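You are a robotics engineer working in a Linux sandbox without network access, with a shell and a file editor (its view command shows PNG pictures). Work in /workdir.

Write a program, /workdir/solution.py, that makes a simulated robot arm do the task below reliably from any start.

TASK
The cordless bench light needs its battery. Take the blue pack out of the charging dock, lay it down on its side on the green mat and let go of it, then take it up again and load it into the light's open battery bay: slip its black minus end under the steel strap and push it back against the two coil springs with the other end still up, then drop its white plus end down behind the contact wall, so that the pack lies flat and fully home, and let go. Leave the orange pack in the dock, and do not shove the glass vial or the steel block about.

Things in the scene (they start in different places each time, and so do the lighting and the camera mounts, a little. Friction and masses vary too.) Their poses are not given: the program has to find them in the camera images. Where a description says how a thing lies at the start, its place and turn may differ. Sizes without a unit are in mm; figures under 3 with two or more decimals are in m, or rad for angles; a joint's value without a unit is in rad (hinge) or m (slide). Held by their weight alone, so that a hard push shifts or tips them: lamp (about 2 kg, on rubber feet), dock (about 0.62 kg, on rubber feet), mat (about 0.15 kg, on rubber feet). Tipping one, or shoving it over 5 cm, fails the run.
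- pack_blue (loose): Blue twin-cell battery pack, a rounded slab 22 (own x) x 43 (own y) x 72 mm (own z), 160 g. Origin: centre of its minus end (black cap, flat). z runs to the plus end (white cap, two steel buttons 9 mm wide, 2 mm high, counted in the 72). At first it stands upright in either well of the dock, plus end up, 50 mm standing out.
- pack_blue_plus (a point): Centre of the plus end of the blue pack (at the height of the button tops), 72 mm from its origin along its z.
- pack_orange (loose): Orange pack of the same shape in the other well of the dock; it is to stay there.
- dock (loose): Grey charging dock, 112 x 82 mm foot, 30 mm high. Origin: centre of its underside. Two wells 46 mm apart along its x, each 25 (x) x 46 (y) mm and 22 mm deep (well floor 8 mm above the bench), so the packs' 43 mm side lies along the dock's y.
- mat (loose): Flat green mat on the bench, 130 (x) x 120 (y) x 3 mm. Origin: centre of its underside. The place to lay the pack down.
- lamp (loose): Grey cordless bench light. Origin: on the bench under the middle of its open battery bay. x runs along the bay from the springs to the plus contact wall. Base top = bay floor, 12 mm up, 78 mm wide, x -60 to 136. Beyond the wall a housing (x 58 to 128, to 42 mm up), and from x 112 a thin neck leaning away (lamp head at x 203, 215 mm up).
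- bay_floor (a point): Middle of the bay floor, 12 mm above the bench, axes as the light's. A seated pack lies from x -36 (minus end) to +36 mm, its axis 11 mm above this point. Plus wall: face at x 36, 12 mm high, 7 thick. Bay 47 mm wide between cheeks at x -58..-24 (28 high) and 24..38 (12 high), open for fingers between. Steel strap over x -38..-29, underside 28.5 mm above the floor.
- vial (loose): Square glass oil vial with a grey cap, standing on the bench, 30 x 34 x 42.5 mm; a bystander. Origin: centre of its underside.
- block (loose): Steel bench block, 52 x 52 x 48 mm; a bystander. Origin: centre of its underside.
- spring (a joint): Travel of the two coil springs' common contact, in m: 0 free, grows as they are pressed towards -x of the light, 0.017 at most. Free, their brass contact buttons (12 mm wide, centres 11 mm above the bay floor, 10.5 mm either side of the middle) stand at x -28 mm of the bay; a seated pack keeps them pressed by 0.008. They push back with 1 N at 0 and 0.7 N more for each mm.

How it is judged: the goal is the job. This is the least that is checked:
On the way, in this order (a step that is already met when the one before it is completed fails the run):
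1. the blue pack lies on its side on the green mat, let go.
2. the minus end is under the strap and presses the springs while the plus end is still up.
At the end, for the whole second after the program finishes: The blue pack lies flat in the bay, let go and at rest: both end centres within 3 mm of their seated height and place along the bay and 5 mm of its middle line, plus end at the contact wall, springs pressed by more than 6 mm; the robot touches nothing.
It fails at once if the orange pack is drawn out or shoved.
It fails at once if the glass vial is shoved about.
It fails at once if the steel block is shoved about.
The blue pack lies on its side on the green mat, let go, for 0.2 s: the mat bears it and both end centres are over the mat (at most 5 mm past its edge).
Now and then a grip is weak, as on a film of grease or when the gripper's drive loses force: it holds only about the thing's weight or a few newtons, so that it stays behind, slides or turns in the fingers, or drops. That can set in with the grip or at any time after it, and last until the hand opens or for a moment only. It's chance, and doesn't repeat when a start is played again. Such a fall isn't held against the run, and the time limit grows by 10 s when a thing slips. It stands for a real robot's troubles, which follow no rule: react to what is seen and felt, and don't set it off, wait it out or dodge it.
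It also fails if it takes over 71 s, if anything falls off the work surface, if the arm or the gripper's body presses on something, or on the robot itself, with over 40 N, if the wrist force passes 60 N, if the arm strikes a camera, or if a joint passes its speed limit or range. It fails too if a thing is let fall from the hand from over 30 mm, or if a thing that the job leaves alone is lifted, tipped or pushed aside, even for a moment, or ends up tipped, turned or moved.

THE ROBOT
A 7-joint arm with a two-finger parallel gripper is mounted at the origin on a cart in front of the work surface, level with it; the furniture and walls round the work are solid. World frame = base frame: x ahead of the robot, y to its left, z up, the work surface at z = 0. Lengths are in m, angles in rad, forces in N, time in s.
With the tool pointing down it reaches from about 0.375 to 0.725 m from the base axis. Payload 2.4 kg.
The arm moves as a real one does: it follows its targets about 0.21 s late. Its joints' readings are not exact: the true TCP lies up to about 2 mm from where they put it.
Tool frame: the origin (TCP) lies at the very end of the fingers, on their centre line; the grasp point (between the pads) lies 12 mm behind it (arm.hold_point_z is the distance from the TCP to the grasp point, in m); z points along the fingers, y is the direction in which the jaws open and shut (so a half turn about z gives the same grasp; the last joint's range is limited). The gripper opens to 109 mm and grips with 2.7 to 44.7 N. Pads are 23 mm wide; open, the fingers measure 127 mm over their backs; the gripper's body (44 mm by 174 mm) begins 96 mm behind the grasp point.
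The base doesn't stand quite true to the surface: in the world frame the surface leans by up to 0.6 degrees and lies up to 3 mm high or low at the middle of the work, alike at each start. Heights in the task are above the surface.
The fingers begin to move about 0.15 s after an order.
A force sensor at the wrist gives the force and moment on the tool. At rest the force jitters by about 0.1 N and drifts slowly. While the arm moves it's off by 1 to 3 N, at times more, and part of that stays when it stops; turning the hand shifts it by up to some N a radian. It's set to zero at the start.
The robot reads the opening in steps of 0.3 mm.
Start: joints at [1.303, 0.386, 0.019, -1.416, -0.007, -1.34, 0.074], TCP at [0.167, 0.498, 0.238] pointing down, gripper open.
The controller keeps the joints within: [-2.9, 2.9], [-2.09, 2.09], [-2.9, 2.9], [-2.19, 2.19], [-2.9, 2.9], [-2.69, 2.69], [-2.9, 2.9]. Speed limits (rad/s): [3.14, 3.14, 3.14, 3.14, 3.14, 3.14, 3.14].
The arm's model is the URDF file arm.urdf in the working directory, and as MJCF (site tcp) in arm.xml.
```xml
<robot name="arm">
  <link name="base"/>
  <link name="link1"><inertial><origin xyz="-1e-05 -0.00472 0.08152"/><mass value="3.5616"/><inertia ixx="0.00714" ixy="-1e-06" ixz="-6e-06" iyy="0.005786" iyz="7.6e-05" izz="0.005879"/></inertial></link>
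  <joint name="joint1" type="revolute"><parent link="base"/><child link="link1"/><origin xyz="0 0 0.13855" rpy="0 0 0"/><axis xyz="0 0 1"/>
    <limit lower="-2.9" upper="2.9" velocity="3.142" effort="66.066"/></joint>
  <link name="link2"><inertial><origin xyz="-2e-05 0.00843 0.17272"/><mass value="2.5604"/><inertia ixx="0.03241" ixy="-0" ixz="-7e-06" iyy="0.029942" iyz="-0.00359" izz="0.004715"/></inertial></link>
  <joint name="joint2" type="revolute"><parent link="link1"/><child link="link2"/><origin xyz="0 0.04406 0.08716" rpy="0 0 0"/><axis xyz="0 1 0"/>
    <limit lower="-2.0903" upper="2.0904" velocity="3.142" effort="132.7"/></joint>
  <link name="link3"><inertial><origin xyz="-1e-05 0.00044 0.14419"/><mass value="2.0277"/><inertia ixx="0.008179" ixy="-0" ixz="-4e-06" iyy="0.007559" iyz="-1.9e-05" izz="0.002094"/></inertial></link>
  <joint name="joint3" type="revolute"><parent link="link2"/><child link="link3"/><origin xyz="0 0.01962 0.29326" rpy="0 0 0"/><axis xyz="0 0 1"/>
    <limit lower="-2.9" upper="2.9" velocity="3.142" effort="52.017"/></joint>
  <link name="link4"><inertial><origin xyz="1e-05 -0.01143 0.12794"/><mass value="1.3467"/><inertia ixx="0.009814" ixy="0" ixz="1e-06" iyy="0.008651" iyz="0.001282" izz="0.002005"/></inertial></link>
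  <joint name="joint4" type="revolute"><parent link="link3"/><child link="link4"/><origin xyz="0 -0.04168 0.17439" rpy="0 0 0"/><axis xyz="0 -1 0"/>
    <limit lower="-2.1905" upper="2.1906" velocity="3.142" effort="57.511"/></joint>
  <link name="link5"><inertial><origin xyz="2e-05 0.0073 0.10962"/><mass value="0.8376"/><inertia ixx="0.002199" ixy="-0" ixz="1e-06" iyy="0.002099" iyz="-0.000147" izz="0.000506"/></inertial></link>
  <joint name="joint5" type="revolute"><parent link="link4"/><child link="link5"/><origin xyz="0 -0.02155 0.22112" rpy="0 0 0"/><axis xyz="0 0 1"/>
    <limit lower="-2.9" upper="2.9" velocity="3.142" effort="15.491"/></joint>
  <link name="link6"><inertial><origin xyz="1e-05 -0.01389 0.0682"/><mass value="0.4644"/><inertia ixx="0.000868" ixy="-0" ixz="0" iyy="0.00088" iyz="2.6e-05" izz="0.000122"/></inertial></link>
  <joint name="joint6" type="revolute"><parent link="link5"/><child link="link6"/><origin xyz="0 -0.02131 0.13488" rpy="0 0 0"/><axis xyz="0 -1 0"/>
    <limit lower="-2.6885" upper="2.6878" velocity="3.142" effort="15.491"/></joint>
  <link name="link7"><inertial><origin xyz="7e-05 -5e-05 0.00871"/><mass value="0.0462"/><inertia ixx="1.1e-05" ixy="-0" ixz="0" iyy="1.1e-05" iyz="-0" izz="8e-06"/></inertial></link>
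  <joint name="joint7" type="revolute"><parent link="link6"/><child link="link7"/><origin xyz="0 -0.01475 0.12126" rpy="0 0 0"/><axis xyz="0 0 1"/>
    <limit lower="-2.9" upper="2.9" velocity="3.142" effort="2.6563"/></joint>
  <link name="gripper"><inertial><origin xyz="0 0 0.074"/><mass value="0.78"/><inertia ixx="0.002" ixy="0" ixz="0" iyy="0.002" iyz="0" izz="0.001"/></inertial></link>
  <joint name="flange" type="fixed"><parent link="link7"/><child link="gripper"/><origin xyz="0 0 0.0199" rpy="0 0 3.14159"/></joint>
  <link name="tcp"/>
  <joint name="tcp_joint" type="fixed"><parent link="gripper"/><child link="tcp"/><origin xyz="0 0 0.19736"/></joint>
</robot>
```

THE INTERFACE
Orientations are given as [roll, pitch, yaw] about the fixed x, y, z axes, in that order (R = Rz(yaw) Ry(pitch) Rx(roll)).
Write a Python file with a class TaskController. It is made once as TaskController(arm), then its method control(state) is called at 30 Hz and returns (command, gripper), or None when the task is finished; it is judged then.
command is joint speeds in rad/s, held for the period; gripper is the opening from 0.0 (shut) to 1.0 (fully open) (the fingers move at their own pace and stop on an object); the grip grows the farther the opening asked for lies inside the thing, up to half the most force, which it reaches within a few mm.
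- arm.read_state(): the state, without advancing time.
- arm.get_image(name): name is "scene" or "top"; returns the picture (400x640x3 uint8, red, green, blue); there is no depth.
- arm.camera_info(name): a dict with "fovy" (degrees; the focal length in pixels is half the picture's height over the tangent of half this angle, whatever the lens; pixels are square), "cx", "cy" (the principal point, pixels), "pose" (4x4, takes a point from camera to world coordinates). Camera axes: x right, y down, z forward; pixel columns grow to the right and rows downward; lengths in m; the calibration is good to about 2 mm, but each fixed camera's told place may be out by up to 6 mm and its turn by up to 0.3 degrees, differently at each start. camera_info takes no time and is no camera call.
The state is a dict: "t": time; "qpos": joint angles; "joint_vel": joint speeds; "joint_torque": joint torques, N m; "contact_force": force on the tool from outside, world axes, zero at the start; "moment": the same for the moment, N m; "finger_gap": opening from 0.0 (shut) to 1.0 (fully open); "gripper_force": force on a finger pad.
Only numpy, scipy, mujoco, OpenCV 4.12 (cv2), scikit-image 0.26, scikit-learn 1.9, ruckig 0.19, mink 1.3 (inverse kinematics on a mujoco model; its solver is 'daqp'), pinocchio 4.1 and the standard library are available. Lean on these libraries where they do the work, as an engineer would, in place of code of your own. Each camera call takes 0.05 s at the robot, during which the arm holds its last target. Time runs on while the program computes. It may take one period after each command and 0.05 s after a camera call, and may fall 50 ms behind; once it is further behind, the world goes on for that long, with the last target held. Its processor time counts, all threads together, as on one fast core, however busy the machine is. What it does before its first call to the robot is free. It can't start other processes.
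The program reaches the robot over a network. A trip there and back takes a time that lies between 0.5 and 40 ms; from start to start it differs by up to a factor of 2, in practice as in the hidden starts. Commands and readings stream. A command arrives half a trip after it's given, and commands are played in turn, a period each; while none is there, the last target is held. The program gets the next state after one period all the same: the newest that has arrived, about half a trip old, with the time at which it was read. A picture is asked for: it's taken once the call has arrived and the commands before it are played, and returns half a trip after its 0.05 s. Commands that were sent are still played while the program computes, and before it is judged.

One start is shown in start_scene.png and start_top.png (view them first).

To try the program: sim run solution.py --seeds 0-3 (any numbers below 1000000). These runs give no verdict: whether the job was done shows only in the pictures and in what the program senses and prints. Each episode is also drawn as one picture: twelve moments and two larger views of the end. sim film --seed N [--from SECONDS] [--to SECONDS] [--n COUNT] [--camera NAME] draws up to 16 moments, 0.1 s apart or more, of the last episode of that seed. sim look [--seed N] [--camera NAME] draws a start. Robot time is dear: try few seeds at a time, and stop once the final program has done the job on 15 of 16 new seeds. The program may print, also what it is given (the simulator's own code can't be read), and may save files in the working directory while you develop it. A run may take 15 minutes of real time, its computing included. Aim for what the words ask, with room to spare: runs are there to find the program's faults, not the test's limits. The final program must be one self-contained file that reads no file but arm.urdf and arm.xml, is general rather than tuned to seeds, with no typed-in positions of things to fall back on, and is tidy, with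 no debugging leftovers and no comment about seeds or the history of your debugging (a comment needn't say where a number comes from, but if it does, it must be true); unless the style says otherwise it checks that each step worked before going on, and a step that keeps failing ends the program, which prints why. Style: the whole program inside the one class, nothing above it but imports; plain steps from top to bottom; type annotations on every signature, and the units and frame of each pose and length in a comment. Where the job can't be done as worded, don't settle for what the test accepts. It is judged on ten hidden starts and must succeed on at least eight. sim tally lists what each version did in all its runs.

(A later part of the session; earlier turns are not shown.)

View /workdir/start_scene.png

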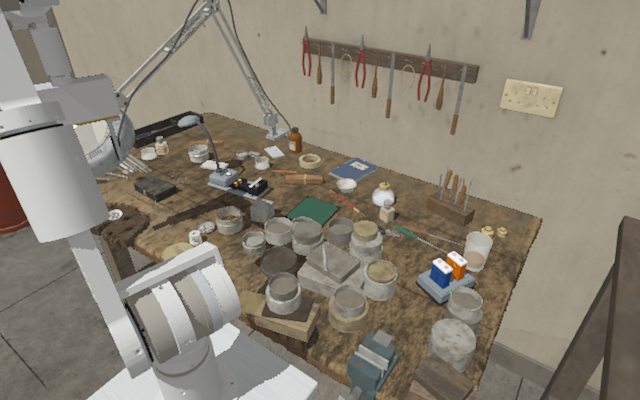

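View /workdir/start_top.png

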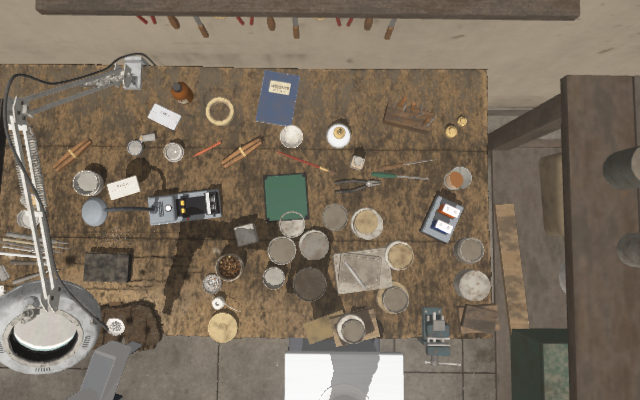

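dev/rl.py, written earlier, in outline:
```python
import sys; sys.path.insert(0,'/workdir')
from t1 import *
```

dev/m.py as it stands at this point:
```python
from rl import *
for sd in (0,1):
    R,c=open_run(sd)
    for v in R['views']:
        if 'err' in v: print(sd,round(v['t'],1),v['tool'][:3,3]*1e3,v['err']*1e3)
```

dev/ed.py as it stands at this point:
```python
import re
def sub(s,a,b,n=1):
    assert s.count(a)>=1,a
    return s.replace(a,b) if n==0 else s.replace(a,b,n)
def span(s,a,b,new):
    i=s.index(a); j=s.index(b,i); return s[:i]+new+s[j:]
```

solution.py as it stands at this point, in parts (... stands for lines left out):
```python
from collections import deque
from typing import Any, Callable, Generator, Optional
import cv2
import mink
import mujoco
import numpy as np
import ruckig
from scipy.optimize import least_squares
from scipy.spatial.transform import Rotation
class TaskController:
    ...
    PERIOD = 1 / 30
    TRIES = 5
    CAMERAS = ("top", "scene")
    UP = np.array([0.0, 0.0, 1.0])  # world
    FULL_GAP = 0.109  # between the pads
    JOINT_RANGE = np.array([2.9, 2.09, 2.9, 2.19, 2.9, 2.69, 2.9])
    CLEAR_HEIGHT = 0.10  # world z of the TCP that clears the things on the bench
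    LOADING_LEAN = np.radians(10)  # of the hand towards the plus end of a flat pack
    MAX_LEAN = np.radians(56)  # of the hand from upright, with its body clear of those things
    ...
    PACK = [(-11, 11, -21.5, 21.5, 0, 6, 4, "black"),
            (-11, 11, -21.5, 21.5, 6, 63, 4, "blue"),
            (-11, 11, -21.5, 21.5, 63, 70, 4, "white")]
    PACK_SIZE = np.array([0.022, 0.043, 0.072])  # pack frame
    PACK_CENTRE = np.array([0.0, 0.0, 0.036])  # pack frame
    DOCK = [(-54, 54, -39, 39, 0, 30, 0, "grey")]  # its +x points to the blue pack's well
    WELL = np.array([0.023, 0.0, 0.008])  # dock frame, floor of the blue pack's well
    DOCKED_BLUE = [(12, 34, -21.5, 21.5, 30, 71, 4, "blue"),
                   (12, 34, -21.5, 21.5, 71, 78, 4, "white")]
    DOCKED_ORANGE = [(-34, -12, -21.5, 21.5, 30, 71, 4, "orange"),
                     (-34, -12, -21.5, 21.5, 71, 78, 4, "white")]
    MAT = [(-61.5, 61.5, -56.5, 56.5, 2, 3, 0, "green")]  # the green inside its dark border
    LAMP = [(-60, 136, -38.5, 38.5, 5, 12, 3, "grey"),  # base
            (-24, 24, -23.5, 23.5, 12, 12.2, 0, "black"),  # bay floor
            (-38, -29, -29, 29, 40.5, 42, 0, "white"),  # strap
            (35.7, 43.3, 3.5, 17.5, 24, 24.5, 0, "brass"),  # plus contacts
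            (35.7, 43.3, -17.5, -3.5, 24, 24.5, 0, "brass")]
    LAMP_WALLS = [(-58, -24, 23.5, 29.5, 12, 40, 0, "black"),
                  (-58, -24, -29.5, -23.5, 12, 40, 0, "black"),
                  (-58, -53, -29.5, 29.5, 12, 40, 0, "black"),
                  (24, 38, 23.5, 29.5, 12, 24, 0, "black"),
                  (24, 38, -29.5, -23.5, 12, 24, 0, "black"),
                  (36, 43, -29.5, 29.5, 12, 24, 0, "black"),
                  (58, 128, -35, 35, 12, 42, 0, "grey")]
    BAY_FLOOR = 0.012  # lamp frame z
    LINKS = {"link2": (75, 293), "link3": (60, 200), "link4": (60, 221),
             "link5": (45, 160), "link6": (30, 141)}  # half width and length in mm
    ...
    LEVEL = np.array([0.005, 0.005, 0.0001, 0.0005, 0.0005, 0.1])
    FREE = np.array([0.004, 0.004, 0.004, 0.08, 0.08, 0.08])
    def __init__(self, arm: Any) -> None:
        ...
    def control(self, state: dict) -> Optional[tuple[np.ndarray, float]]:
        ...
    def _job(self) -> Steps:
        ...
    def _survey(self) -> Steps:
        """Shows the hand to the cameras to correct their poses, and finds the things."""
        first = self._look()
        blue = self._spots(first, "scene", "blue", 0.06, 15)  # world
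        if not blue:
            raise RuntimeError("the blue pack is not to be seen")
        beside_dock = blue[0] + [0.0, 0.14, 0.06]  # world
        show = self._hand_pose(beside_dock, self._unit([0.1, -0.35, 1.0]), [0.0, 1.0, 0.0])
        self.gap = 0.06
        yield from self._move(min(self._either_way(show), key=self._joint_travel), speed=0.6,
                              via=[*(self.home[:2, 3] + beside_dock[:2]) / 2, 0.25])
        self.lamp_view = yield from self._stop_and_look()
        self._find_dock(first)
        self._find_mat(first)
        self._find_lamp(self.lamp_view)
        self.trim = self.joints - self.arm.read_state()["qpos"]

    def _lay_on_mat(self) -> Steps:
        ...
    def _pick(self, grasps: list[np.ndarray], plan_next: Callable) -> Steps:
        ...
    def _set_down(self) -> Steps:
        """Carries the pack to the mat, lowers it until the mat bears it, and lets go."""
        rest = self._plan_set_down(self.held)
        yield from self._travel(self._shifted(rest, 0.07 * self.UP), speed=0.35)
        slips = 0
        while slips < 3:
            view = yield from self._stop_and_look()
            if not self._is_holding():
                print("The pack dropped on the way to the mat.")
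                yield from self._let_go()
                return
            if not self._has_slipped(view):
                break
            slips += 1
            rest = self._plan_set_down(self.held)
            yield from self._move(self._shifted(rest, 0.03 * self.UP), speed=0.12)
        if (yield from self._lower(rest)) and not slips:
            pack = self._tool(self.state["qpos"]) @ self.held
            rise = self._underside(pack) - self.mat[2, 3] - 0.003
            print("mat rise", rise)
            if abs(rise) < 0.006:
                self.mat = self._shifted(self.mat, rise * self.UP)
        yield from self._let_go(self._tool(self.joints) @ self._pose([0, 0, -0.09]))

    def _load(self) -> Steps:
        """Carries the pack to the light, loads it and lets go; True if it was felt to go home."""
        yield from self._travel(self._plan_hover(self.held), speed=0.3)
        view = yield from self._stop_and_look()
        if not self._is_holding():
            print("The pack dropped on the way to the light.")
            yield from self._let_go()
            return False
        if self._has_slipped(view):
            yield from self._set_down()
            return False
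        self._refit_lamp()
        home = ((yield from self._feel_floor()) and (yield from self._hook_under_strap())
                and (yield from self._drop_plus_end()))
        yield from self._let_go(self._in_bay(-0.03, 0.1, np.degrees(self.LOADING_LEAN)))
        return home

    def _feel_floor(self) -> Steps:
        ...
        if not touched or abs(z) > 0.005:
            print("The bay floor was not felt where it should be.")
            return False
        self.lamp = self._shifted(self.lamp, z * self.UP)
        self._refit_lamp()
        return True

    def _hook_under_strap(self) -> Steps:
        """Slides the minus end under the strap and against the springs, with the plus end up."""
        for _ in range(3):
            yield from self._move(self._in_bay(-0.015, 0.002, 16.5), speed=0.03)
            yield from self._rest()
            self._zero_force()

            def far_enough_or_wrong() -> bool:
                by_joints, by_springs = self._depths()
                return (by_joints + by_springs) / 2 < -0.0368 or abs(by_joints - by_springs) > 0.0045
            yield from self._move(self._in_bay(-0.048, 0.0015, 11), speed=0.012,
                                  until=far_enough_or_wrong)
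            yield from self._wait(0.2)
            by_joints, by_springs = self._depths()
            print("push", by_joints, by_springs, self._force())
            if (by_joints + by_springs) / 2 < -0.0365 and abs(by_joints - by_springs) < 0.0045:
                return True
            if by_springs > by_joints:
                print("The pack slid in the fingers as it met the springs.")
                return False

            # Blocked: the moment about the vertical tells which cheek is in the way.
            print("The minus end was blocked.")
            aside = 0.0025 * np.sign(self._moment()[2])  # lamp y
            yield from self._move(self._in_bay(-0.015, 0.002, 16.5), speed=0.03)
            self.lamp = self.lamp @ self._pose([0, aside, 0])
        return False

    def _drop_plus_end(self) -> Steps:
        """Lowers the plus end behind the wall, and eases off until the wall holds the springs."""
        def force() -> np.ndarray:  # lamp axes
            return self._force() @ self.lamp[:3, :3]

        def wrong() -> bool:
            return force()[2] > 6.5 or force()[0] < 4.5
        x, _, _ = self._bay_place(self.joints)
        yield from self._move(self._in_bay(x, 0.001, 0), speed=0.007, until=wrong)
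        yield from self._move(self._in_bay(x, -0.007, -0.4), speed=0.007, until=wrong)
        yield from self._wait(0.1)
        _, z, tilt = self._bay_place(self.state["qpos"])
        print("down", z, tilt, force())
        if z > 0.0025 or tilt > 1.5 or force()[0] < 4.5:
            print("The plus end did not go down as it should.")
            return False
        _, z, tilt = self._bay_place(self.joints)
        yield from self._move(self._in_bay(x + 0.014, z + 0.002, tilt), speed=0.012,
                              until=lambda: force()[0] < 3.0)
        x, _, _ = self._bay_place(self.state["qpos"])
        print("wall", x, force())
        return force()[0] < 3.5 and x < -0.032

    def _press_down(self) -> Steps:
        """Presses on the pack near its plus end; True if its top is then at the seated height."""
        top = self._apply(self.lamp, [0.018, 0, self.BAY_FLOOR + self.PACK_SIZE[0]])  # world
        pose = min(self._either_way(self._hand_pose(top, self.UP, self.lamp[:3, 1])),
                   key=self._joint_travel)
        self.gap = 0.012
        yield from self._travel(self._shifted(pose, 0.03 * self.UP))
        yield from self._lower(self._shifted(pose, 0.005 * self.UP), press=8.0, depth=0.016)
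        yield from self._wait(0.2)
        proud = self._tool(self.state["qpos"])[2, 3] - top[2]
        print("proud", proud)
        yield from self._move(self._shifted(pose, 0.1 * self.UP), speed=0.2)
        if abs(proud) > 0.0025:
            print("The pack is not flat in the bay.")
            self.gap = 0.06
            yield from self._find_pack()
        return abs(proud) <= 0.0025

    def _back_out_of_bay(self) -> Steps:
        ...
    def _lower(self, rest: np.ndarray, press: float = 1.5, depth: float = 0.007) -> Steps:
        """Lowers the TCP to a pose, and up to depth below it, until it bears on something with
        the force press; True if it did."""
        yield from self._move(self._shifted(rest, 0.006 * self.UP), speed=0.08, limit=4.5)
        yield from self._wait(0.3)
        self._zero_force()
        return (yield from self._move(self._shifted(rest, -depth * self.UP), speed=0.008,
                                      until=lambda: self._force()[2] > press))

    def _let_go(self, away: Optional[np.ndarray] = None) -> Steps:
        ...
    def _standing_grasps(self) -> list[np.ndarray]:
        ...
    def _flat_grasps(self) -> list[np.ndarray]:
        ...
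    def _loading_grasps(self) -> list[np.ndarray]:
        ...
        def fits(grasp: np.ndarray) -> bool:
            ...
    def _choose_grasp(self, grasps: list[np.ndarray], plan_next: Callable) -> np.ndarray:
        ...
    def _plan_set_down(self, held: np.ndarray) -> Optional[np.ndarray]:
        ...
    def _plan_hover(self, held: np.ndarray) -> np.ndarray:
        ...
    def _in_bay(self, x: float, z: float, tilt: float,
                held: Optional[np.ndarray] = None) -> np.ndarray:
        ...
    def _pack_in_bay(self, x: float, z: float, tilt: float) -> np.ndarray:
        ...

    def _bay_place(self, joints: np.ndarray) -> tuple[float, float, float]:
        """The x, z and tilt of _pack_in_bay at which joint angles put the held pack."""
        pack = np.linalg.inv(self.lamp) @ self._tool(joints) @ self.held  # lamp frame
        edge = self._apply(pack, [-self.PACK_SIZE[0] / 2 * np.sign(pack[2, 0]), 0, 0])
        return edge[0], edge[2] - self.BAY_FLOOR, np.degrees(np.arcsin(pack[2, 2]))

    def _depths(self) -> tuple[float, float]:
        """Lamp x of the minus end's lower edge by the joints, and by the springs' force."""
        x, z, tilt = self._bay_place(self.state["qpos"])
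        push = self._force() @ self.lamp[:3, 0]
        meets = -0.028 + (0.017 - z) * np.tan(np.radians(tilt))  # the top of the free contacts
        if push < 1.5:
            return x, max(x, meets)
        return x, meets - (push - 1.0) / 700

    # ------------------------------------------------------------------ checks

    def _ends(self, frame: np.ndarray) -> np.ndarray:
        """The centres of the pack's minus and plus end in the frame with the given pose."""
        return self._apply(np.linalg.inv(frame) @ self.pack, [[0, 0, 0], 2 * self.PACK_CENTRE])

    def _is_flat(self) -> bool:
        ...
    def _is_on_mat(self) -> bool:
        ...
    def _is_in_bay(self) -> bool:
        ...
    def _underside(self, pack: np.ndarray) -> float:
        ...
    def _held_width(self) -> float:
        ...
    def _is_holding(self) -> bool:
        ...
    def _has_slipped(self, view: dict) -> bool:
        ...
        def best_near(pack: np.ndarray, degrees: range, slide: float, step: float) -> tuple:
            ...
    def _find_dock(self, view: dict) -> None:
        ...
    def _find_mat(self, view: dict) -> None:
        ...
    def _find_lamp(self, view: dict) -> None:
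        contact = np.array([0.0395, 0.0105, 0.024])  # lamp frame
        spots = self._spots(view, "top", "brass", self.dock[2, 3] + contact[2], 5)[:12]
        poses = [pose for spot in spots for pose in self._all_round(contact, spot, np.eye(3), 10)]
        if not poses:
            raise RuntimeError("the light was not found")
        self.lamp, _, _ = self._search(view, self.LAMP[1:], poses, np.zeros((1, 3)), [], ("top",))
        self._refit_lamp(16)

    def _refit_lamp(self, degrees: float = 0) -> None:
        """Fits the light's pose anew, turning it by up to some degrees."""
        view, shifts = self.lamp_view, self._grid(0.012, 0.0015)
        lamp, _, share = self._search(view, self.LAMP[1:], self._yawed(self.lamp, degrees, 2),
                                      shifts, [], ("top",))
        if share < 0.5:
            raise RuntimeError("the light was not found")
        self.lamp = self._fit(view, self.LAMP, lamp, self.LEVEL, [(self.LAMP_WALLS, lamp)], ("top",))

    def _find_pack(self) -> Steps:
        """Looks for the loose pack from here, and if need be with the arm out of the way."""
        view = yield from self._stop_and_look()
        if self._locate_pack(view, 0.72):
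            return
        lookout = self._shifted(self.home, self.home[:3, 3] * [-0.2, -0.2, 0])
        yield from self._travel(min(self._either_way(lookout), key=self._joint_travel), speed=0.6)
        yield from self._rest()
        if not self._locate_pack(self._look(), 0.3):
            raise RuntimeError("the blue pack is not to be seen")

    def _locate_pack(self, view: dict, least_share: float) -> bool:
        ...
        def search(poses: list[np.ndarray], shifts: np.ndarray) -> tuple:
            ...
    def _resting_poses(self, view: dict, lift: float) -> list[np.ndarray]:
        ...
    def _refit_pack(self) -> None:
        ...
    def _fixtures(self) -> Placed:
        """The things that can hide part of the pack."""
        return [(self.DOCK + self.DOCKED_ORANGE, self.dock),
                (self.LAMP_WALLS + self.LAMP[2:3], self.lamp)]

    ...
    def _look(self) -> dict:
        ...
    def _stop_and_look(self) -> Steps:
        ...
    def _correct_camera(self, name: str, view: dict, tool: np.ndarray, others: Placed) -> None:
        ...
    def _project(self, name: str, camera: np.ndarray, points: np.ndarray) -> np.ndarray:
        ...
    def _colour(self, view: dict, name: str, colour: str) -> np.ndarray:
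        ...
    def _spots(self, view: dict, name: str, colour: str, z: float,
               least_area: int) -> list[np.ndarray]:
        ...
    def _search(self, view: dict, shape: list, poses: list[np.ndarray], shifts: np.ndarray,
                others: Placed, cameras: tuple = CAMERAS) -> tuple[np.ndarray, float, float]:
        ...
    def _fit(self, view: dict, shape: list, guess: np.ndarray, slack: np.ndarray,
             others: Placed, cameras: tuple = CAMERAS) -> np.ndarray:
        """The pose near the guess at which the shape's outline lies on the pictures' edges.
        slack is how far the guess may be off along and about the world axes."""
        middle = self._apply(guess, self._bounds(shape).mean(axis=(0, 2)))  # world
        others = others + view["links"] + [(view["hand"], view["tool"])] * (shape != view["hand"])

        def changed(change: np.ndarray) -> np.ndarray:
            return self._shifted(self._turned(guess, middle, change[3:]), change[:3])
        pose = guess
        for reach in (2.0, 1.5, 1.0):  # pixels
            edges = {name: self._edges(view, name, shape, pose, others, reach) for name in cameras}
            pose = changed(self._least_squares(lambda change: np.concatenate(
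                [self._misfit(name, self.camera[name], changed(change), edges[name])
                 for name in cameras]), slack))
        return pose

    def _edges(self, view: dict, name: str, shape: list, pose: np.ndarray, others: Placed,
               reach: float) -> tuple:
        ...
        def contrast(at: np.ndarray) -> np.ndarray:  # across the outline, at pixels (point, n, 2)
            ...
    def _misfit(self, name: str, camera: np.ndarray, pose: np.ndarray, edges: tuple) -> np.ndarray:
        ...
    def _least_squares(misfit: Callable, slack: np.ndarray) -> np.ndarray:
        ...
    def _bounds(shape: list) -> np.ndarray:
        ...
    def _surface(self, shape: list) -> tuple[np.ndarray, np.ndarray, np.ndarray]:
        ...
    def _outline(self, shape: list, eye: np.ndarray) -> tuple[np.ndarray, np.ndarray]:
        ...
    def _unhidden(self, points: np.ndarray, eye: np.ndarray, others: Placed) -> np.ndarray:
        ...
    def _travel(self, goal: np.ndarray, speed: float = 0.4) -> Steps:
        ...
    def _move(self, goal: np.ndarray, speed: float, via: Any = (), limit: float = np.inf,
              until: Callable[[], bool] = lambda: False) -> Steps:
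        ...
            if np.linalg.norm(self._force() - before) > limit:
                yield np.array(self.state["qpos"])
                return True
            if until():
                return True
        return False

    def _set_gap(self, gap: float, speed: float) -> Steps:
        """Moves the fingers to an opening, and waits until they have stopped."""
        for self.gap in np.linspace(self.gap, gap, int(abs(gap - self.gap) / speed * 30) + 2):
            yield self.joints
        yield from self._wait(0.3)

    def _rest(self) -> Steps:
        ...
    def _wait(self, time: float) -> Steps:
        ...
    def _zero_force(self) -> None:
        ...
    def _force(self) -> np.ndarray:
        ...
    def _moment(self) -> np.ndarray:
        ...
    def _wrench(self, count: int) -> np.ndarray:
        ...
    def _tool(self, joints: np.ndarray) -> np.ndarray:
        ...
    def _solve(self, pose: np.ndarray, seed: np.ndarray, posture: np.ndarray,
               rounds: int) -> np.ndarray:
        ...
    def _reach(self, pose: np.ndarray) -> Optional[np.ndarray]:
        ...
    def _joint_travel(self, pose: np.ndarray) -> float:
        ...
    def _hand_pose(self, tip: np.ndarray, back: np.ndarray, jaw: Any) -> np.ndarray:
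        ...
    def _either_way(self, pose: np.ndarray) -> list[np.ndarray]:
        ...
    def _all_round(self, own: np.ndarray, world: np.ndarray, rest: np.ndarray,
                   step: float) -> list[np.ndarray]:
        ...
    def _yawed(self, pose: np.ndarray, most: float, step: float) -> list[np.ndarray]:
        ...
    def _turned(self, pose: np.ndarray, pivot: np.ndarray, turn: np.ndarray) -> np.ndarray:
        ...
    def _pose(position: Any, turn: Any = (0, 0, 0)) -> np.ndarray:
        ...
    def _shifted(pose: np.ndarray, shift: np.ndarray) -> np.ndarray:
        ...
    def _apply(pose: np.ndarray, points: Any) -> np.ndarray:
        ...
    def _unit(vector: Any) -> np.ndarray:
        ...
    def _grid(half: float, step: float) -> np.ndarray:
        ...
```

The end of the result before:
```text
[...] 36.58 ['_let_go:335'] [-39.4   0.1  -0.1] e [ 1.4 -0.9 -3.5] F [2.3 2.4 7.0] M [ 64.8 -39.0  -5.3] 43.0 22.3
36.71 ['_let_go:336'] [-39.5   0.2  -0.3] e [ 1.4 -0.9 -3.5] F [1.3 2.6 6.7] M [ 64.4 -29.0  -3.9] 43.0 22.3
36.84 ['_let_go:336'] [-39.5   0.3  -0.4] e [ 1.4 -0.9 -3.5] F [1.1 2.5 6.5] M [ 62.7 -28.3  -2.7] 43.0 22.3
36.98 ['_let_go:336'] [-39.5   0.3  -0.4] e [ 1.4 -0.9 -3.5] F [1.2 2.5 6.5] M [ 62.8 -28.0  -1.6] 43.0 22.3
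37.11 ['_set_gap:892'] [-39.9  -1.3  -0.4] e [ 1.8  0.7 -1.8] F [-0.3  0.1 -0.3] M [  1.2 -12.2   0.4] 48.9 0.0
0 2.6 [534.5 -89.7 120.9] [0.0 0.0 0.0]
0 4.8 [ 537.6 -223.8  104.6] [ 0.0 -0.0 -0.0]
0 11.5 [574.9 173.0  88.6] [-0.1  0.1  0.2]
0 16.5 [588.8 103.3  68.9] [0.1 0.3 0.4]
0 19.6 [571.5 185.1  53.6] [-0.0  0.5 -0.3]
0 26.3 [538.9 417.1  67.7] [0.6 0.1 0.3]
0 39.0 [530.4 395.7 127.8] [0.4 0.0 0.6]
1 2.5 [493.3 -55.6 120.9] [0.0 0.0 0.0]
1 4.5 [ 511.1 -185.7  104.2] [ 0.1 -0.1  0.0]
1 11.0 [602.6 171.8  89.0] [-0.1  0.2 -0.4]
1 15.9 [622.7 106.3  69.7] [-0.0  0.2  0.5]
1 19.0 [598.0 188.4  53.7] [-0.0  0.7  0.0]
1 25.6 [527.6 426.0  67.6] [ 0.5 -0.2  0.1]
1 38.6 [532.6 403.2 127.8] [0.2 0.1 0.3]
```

```bash
cd /workdir; cat > dev/m.py <<'E'
from rl import *
o=[]
for sd in (0,1):
    R,c=open_run(sd); V=R['views']; c.camera=V[-1]['camera']; L=V[-1]['lamp']; a=[]
    for v in (V[1],V[-2],V[-1]):
        X,Y=np.meshgrid(np.arange(-75,65,.25),np.arange(-48,48,.25)); uv=c._project('top',c.camera['top'],c._apply(L,np.stack([X,Y,0*X+34],-1)/1e3)).astype(np.float32)
        im=cv2.remap(v['top'],uv,None,cv2.INTER_CUBIC).clip(0,255).astype(np.uint8)
        for x in (-60,-36,36): cv2.line(im,((x+75)*4,0),((x+75)*4,400),(255,0,255))
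        a.append(im)
    o.append(np.hstack(a))
cv2.imwrite('pics/a.png',np.vstack(o)[...,::-1])
R,c=open_run(1)
for l in R['log']:
    if 32.2<l['t']<33.1: print(round(l['t'],2),(l['want']-l['qpos'])*1e3,l['joint_torque'],l['contact_force'],l['gripper_force'],l['finger_gap']*109)
E
python dev/m.py
```

View /workdir/pics/a.png

```text
32.23 [ -2.3   2.1  -5.1  -3.4 -13.9  -6.1   5.4] [ -3.4 -23.3  -7.8   4.2  -2.8  -1.8   0.2] [-0.6  9.4 -0.3] 22.056400179862976 43.24967860422406
32.27 [ -2.4   2.1  -5.2  -3.5 -14.1  -6.2   5.4] [ -3.5 -23.3  -7.9   4.2  -2.9  -1.8   0.2] [-0.6  9.7 -0.2] 22.05594152212143 43.24967860422406
32.3 [ -2.5   2.1  -5.4  -3.6 -14.3  -6.2   5.4] [ -3.6 -23.3  -8.0   4.1  -2.9  -1.8   0.2] [-0.4  9.8 -0.3] 22.055277228355408 43.24967860422406
32.33 [ -2.6   2.1  -5.5  -3.6 -14.4  -6.3   5.4] [ -3.7 -23.3  -8.1   4.1  -2.9  -1.8   0.2] [-0.4  9.9 -0.3] 22.05493837594986 43.24967860422406
32.37 [ -2.7   2.1  -5.6  -3.7 -14.4  -6.4   5.4] [ -3.7 -23.2  -8.2   4.1  -3.0  -1.9   0.2] [-0.5 10.3 -0.4] 22.05456554889679 43.24967860422406
32.4 [ -2.8   2.1  -5.7  -3.7 -14.3  -6.4   5.3] [ -3.8 -23.2  -8.2   4.0  -3.0  -1.9   0.2] [-0.5 10.2 -0.5] 22.05425351858139 43.24967860422406
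32.43 [ -3.0   2.1  -5.7  -3.6 -13.3  -6.3   4.7] [ -3.9 -23.2  -8.3   4.0  -3.0  -1.9   0.2] [-0.7 10.6 -0.4] 22.0535945892334 43.24967860422406
32.47 [ -3.2   2.1  -5.7  -3.5 -12.3  -6.1   4.0] [ -4.0 -23.2  -8.4   4.0  -3.1  -1.9   0.2] [-0.6 10.5 -0.1] 22.057145833969116 43.24967860422406
32.5 [ -3.3   2.0  -5.7  -3.3 -11.3  -5.6   3.2] [ -4.0 -23.2  -8.4   4.1  -3.1  -1.8   0.1] [-0.9 10.3 -0.1] 22.06535518169403 43.24967860422406
32.53 [ -3.4   2.0  -5.5  -3.0 -10.2  -4.9   2.4] [ -4.0 -23.2  -8.2   4.3  -3.0  -1.7   0.1] [-1.2  9.8 -0.2] 22.074396014213562 43.24967860422406
32.57 [-3.4  1.9 -5.2 -2.7 -9.1 -4.2  1.7] [ -3.7 -23.3  -8.0   4.5  -3.0  -1.5   0.1] [-1.2  9.3 -0.1] 22.082088589668274 43.24967860422406
32.6 [-3.4  1.9 -4.9 -2.4 -8.2 -3.7  1.2] [ -3.7 -23.3  -7.7   4.6  -2.9  -1.4   0.1] [-1.2  8.8 -0.3] 22.087276875972748 43.24967860422406
32.63 [-3.4  1.8 -4.6 -2.2 -7.5 -3.4  0.8] [ -3.7 -23.3  -7.7   4.6  -2.9  -1.4   0.1] [-1.4  8.8 -0.0] 22.089609503746033 43.24967860422406
32.67 [-3.3  1.9 -4.5 -2.0 -7.3 -3.4  0.8] [ -3.7 -23.3  -7.7   4.6  -2.9  -1.4   0.1] [-1.3  8.8  0.1] 22.09035336971283 43.24967860422406
32.7 [-3.1  2.0 -4.5 -1.7 -7.5 -3.7  1.0] [ -3.7 -23.3  -7.8   4.6  -2.9  -1.4   0.1] [-1.4  9.0  0.3] 22.090253233909607 43.24967860422406
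32.73 [-2.6  2.4 -4.6 -1.2 -8.2 -4.3  1.7] [ -3.6 -23.2  -7.8   4.6  -3.0  -1.4   0.1] [-1.5  8.9  0.2] 22.090146839618683 43.24967860422406
32.77 [-1.9  2.9 -4.7 -0.3 -9.4 -5.3  2.8] [ -3.6 -23.2  -7.8   4.6  -3.0  -1.4   0.1] [-1.6  9.2  0.3] 22.090301513671875 43.24967860422406
32.8 [ -0.8   3.7  -4.9   0.9 -11.3  -6.7   4.6] [ -3.4 -23.2  -7.8   4.7  -3.0  -1.4   0.1] [-1.5  9.2  0.3] 22.089687287807465 43.24967860422406
32.83 [  0.7   4.8  -5.1   2.5 -13.7  -8.6   6.8] [ -3.4 -23.1  -7.9   4.9  -2.9  -1.4   0.1] [-1.4  9.2  0.3] 22.088562548160553 43.24967860422406
32.87 [  2.3   6.0  -5.4   4.5 -16.5 -11.0   9.7] [ -3.4 -22.9  -7.9   5.3  -2.9  -1.5   0.1] [-1.1  9.4  0.5] 22.085138261318207 43.24967860422406
32.9 [  4.1   7.4  -5.7   6.9 -19.7 -13.8  12.9] [ -3.5 -22.7  -7.8   5.8  -2.9  -1.6   0.1] [-0.9  9.7  0.8] 22.079853415489197 43.24967860422406
32.93 [  6.1   8.9  -5.9   9.5 -22.8 -16.7  16.3] [ -3.4 -22.4  -7.7   6.6  -2.8  -1.8   0.1] [-0.6  9.8  1.3] 22.07322210073471 43.24967860422406
32.97 [  8.0  10.3  -6.2  12.0 -25.9 -19.5  19.6] [ -3.3 -22.4  -7.7   6.6  -2.8  -1.9   0.1] [-0.5  9.7  1.5] 22.06763595342636 43.24967860422406
33.0 [  9.7  11.7  -6.4  13.9 -29.0 -21.9  22.5] [ -3.2 -22.2  -7.7   6.5  -2.8  -1.9   0.1] [-0.6  9.9  1.6] 22.068437039852142 43.24967860422406
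33.03 [ 11.3  12.8  -6.6  15.4 -31.7 -23.8  24.9] [ -3.3 -22.2  -7.7   6.5  -2.8  -1.9   0.1] [-0.5  9.9  1.3] 22.068554162979126 43.24967860422406
33.07 [ 12.5  13.8  -6.8  16.6 -33.9 -25.3  27.0] [ -3.3 -22.3  -7.7   6.5  -2.8  -1.9   0.1] [-0.5  9.9  1.3] 22.068674862384796 43.24967860422406
```

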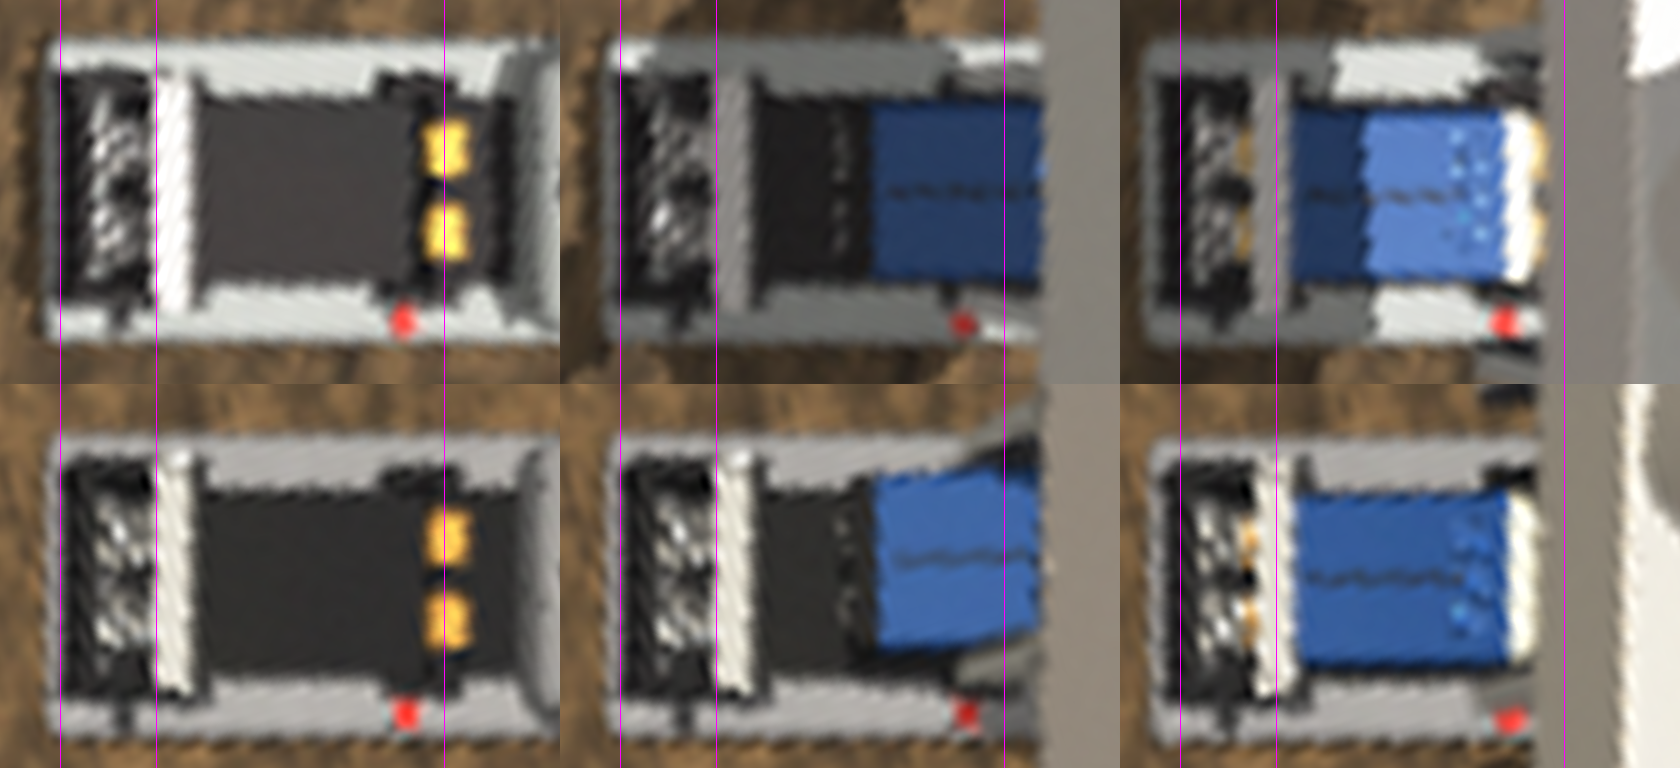

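```bash
cd /workdir; cat > dev/e3.py <<'E'
from ed import *
s=open('solution.py').read()
s=span(s,'    def _hook_under_strap','    def _press_down','''    def _hook_under_strap(self) -> Steps:
        """Slides the minus end under the strap and against the springs, with the plus end up.
        The light's feet hold little more than the springs need, so the push is set by force."""
        for _ in range(3):
            yield from self._move(self._in_bay(-0.015, 0.0025, 16.5), speed=0.03)
            yield from self._rest()
            self._zero_force()
            x, push, lead = -0.015, 0.0, 0.0  # lamp x asked for
            for tick in range(150):
                x -= min(0.002 * tick, 0.014, 0.0035 * (8.4 - push)) * self.PERIOD
                z = np.interp(x, [-0.042, -0.026], [0.0, 0.002])
                yield self._follow(self._in_bay(x, z, np.interp(x, [-0.042, -0.015], [12, 16.5])))
                push, lead = self._bay_force()[0], self._lead()
                if push > 7.2 or not -0.0045 < lead < (0.008 if push > 5.5 else 0.005):
                    break
            print("push", tick, push, lead, self._bay_force())
            if push > 7.2 and lead > -0.0045:
                return True
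            if lead > 0:
                print("The pack slid in the fingers, or the light gave way.")
                return False

            # The moment about the vertical tells which cheek is in the way.
            print("The minus end was blocked.")
            aside = 0.0025 * np.sign(self._moment()[2])  # lamp y
            yield from self._move(self._in_bay(-0.015, 0.0025, 16.5), speed=0.03)
            self.lamp = self.lamp @ self._pose([0, aside, 0])
        return False

    def _drop_plus_end(self) -> Steps:
        """Lowers the plus end behind the wall with the springs held pressed; True once the pack
        bears on the floor. Should it land on the wall, the push grows until it slides off."""
        x, z, tilt = self._bay_place(self.joints)  # as asked for
        for tick in range(170):
            push, _, bearing = self._bay_force()
            _, height, slope = self._bay_place(self.state["qpos"])
            if height < 0.002 and slope < 1.5 and bearing > 5.5:
                print("down", tick, height, slope, self._lead(), self._bay_force())
                return True
            if push < 4.5 or self._lead() > 0.011:
                break
            wanted = 7.7 + 0.3 * np.clip(bearing, 0, 8)
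            x -= np.clip(0.0035 * (wanted - push), -0.005, 0.006) * self.PERIOD
            pace = np.clip((7.5 - bearing) / 3, -1, min(1, tick / 8)) * self.PERIOD  # s
            if tilt > -0.3:
                x, tilt = x - 0.002 * pace, tilt - 8 * pace
            if tilt < 2:
                z -= 0.005 * pace
            yield self._follow(self._in_bay(x, z, tilt))
        print("The plus end did not go down behind the wall.", tick, height, slope, self._lead(), self._bay_force())
        return False

    def _ease_off(self) -> Steps:
        """Lets the springs push the pack forward; True if the wall soon takes their force."""
        deepest, _, _ = self._bay_place(self.state["qpos"])
        x, z, tilt = self._bay_place(self.joints)
        unloaded = yield from self._move(self._in_bay(x + 0.016, z + 0.002, tilt), speed=0.014,
                                         until=lambda: self._bay_force()[0] < 3.0)
        print("wall", unloaded, self._bay_place(self.state["qpos"])[0], deepest, self._bay_force())
        return unloaded and self._bay_place(self.state["qpos"])[0] - deepest < 0.005

''')
s=sub(s,"and (yield from self._drop_plus_end()))","and (yield from self._drop_plus_end()) and (yield from self._ease_off()))")
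s=span(s,'    def _depths','    # ------------------------------------------------------------------ checks','''    def _bay_force(self) -> np.ndarray:
        """The force on the tool since it was last zeroed, lamp axes."""
        return self._force() @ self.lamp[:3, :3]

    def _lead(self) -> float:
        """How much farther the hand has gone into the bay than the springs' force accounts for."""
        x, z, tilt = self._bay_place(self.state["qpos"])
        push = self._bay_force()[0]
        meets = -0.028 + (0.017 - z) * np.tan(np.radians(tilt))  # lamp x, at the contacts' top
        return max(0.0, meets - x) if push < 1.5 else meets - (push - 1.0) / 700 - x

''')
s=sub(s,'''        return (yield from self._move(self._shifted(rest, -depth * self.UP), speed=0.008,
                                      until=lambda: self._force()[2] > press))
''','''        touched = yield from self._move(self._shifted(rest, -depth * self.UP), speed=0.008,
                                        until=lambda: self._force()[2] > press)
        if touched:
            yield np.array(self.state["qpos"])
        return touched
''')
s=sub(s,'''    def _set_gap''','''    def _follow(self, pose: np.ndarray) -> np.ndarray:
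        """Joint angles for a TCP pose close to the present one."""
        return self._solve(pose, self.joints, self.joints, 3)

    def _set_gap''')
s=span(s,'''        self.lamp, _, _ = self._search(view, self.LAMP[1:], poses''','    def _find_pack','''        lamp, _, _ = self._search(view, self.LAMP[1:], poses, np.zeros((1, 3)), [], ("top",))
        self.lamp, _, share = self._search(view, self.LAMP[1:], self._yawed(lamp, 16, 2),
                                           self._grid(0.012, 0.0015), [], ("top",))
        if share < 0.5:
            raise RuntimeError("the light was not found")
        self.lamp_view = view
        self._refit_lamp()

    def _refit_lamp(self) -> None:
        """Fits the light's pose anew by its base and strap, which a pack in the bay leaves free."""
        self.lamp = self._fit(self.lamp_view, self.LAMP[:2], self.lamp, self.LEVEL,
                              [(self.LAMP_WALLS, self.lamp)], ("top",), 5.0)

''')
s=sub(s,'''            (-24, 24, -23.5, 23.5, 12, 12.2, 0, "black"),  # bay floor
            (-38, -29, -29, 29, 40.5, 42, 0, "white"),  # strap
''','''            (-38, -29, -29, 29, 40.5, 42, 0, "white"),  # strap
            (-24, 24, -23.5, 23.5, 12, 12.2, 0, "black"),  # bay floor
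''')
s=sub(s,'self.LAMP[2:3]','self.LAMP[1:2]')
s=sub(s,'''        self.lamp_view = yield from self._stop_and_look()''','''        second = yield from self._stop_and_look()''')
s=sub(s,'self._find_lamp(self.lamp_view)','self._find_lamp(second)')
s=sub(s,'''        view = yield from self._stop_and_look()
        if self._locate_pack(view, 0.72):''','''        view = yield from self._stop_and_look()
        if np.linalg.norm((view["tool"] - self.lamp)[:2, 3]) < 0.025:  # the light may have slid
            self.lamp_view = view
            self._refit_lamp()
        if self._locate_pack(view, 0.72):''')
s=sub(s,'''others: Placed, cameras: tuple = CAMERAS) -> np.ndarray:''','''others: Placed, cameras: tuple = CAMERAS, first_reach: float = 2.0) -> np.ndarray:''')
s=sub(s,'for reach in (2.0, 1.5, 1.0):','for reach in (first_reach, 1.5, 1.0):')
open('solution.py','w').write(s)
E
python dev/e3.py; cat > dev/m.py <<'E'
from rl import *
for sd in (0,1,'old'):
    R,c=open_run(sd); V=R['views']; c.camera=R['snaps'][-1]['camera']; L=R['snaps'][-1]['lamp']
    full=c._fit(V[1],c.LAMP,L,c.LEVEL,[(c.LAMP_WALLS,L)],('top',))
    for i in [0,1]+list(range(6,len(V))):
        out=[]
        for d in ([0,0,0],[.008,0,0],[-.006,.003,0],[.003,-.005,0]):
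            c.lamp=L@c._pose(d); c.lamp_view=V[i]; c._refit_lamp(); D=np.linalg.inv(full)@c.lamp; out.append(np.r_[D[:2,3]*1e3,np.degrees(D[1,0])])
        print(sd,i,*out)
E
python dev/m.py
```

```text
0 0 [ 0.1  0.1 -0.0] [ 0.1  0.1 -0.0] [-0.2  0.0 -0.1] [0.1 0.0 0.0]
0 1 [ 0.1  0.1 -0.0] [ 0.1  0.1 -0.0] [-0.2  0.1 -0.1] [0.1 0.1 0.0]
0 6 [-0.1 -0.1  0.0] [-0.1 -0.1  0.1] [-0.2 -0.1  0.1] [-0.1 -0.1  0.0]
0 7 [-5.2  0.2 -0.1] [-5.1  0.3 -0.1] [-5.2  0.3 -0.1] [-5.1  0.1 -0.5]
1 0 [ 0.1  0.1 -0.0] [ 0.1  0.1 -0.0] [-0.4  0.1  0.3] [ 0.1  0.0 -0.0]
1 1 [ 0.1  0.0 -0.0] [ 0.1  0.1 -0.0] [-0.4  0.1  0.4] [ 0.1  0.0 -0.0]
1 6 [ 0.1  0.0 -0.0] [ 0.1  0.0 -0.1] [-0.0  0.0  0.1] [ 0.1  0.0 -0.1]
1 7 [-4.2  0.8 -0.5] [-4.1  0.8 -0.5] [-4.2  0.8 -0.5] [-4.2  0.5 -0.4]
old 0 [ 0.1  0.0 -0.0] [ 0.1  0.0 -0.0] [-0.2  0.0 -0.1] [0.1 0.0 0.1]
old 1 [ 0.0  0.1 -0.0] [ 0.1  0.1 -0.0] [-0.2  0.0 -0.1] [0.1 0.1 0.1]
old 6 [-0.2 -0.2  0.1] [-0.2 -0.1  0.1] [-0.2 -0.2  0.1] [-0.2 -0.2  0.1]
old 7 [ 0.2 -0.4 -0.7] [ 0.2 -0.4 -0.8] [ 0.5 -0.6 -1.0] [ 0.2 -0.4 -0.7]
old 8 [ 0.1 -0.0 -0.1] [ 0.1 -0.0 -0.1] [ 0.2 -0.3 -0.5] [ 0.1 -0.0 -0.1]
old 9 [-0.8  1.7 -0.6] [-0.7  1.7 -0.7] [-0.6  1.6 -0.9] [-0.8  1.7 -0.6]
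old 10 [-1.0  1.6 -0.6] [-1.0  1.5 -0.6] [-1.3  1.5 -0.7] [-1.0  1.4 -0.9]
```

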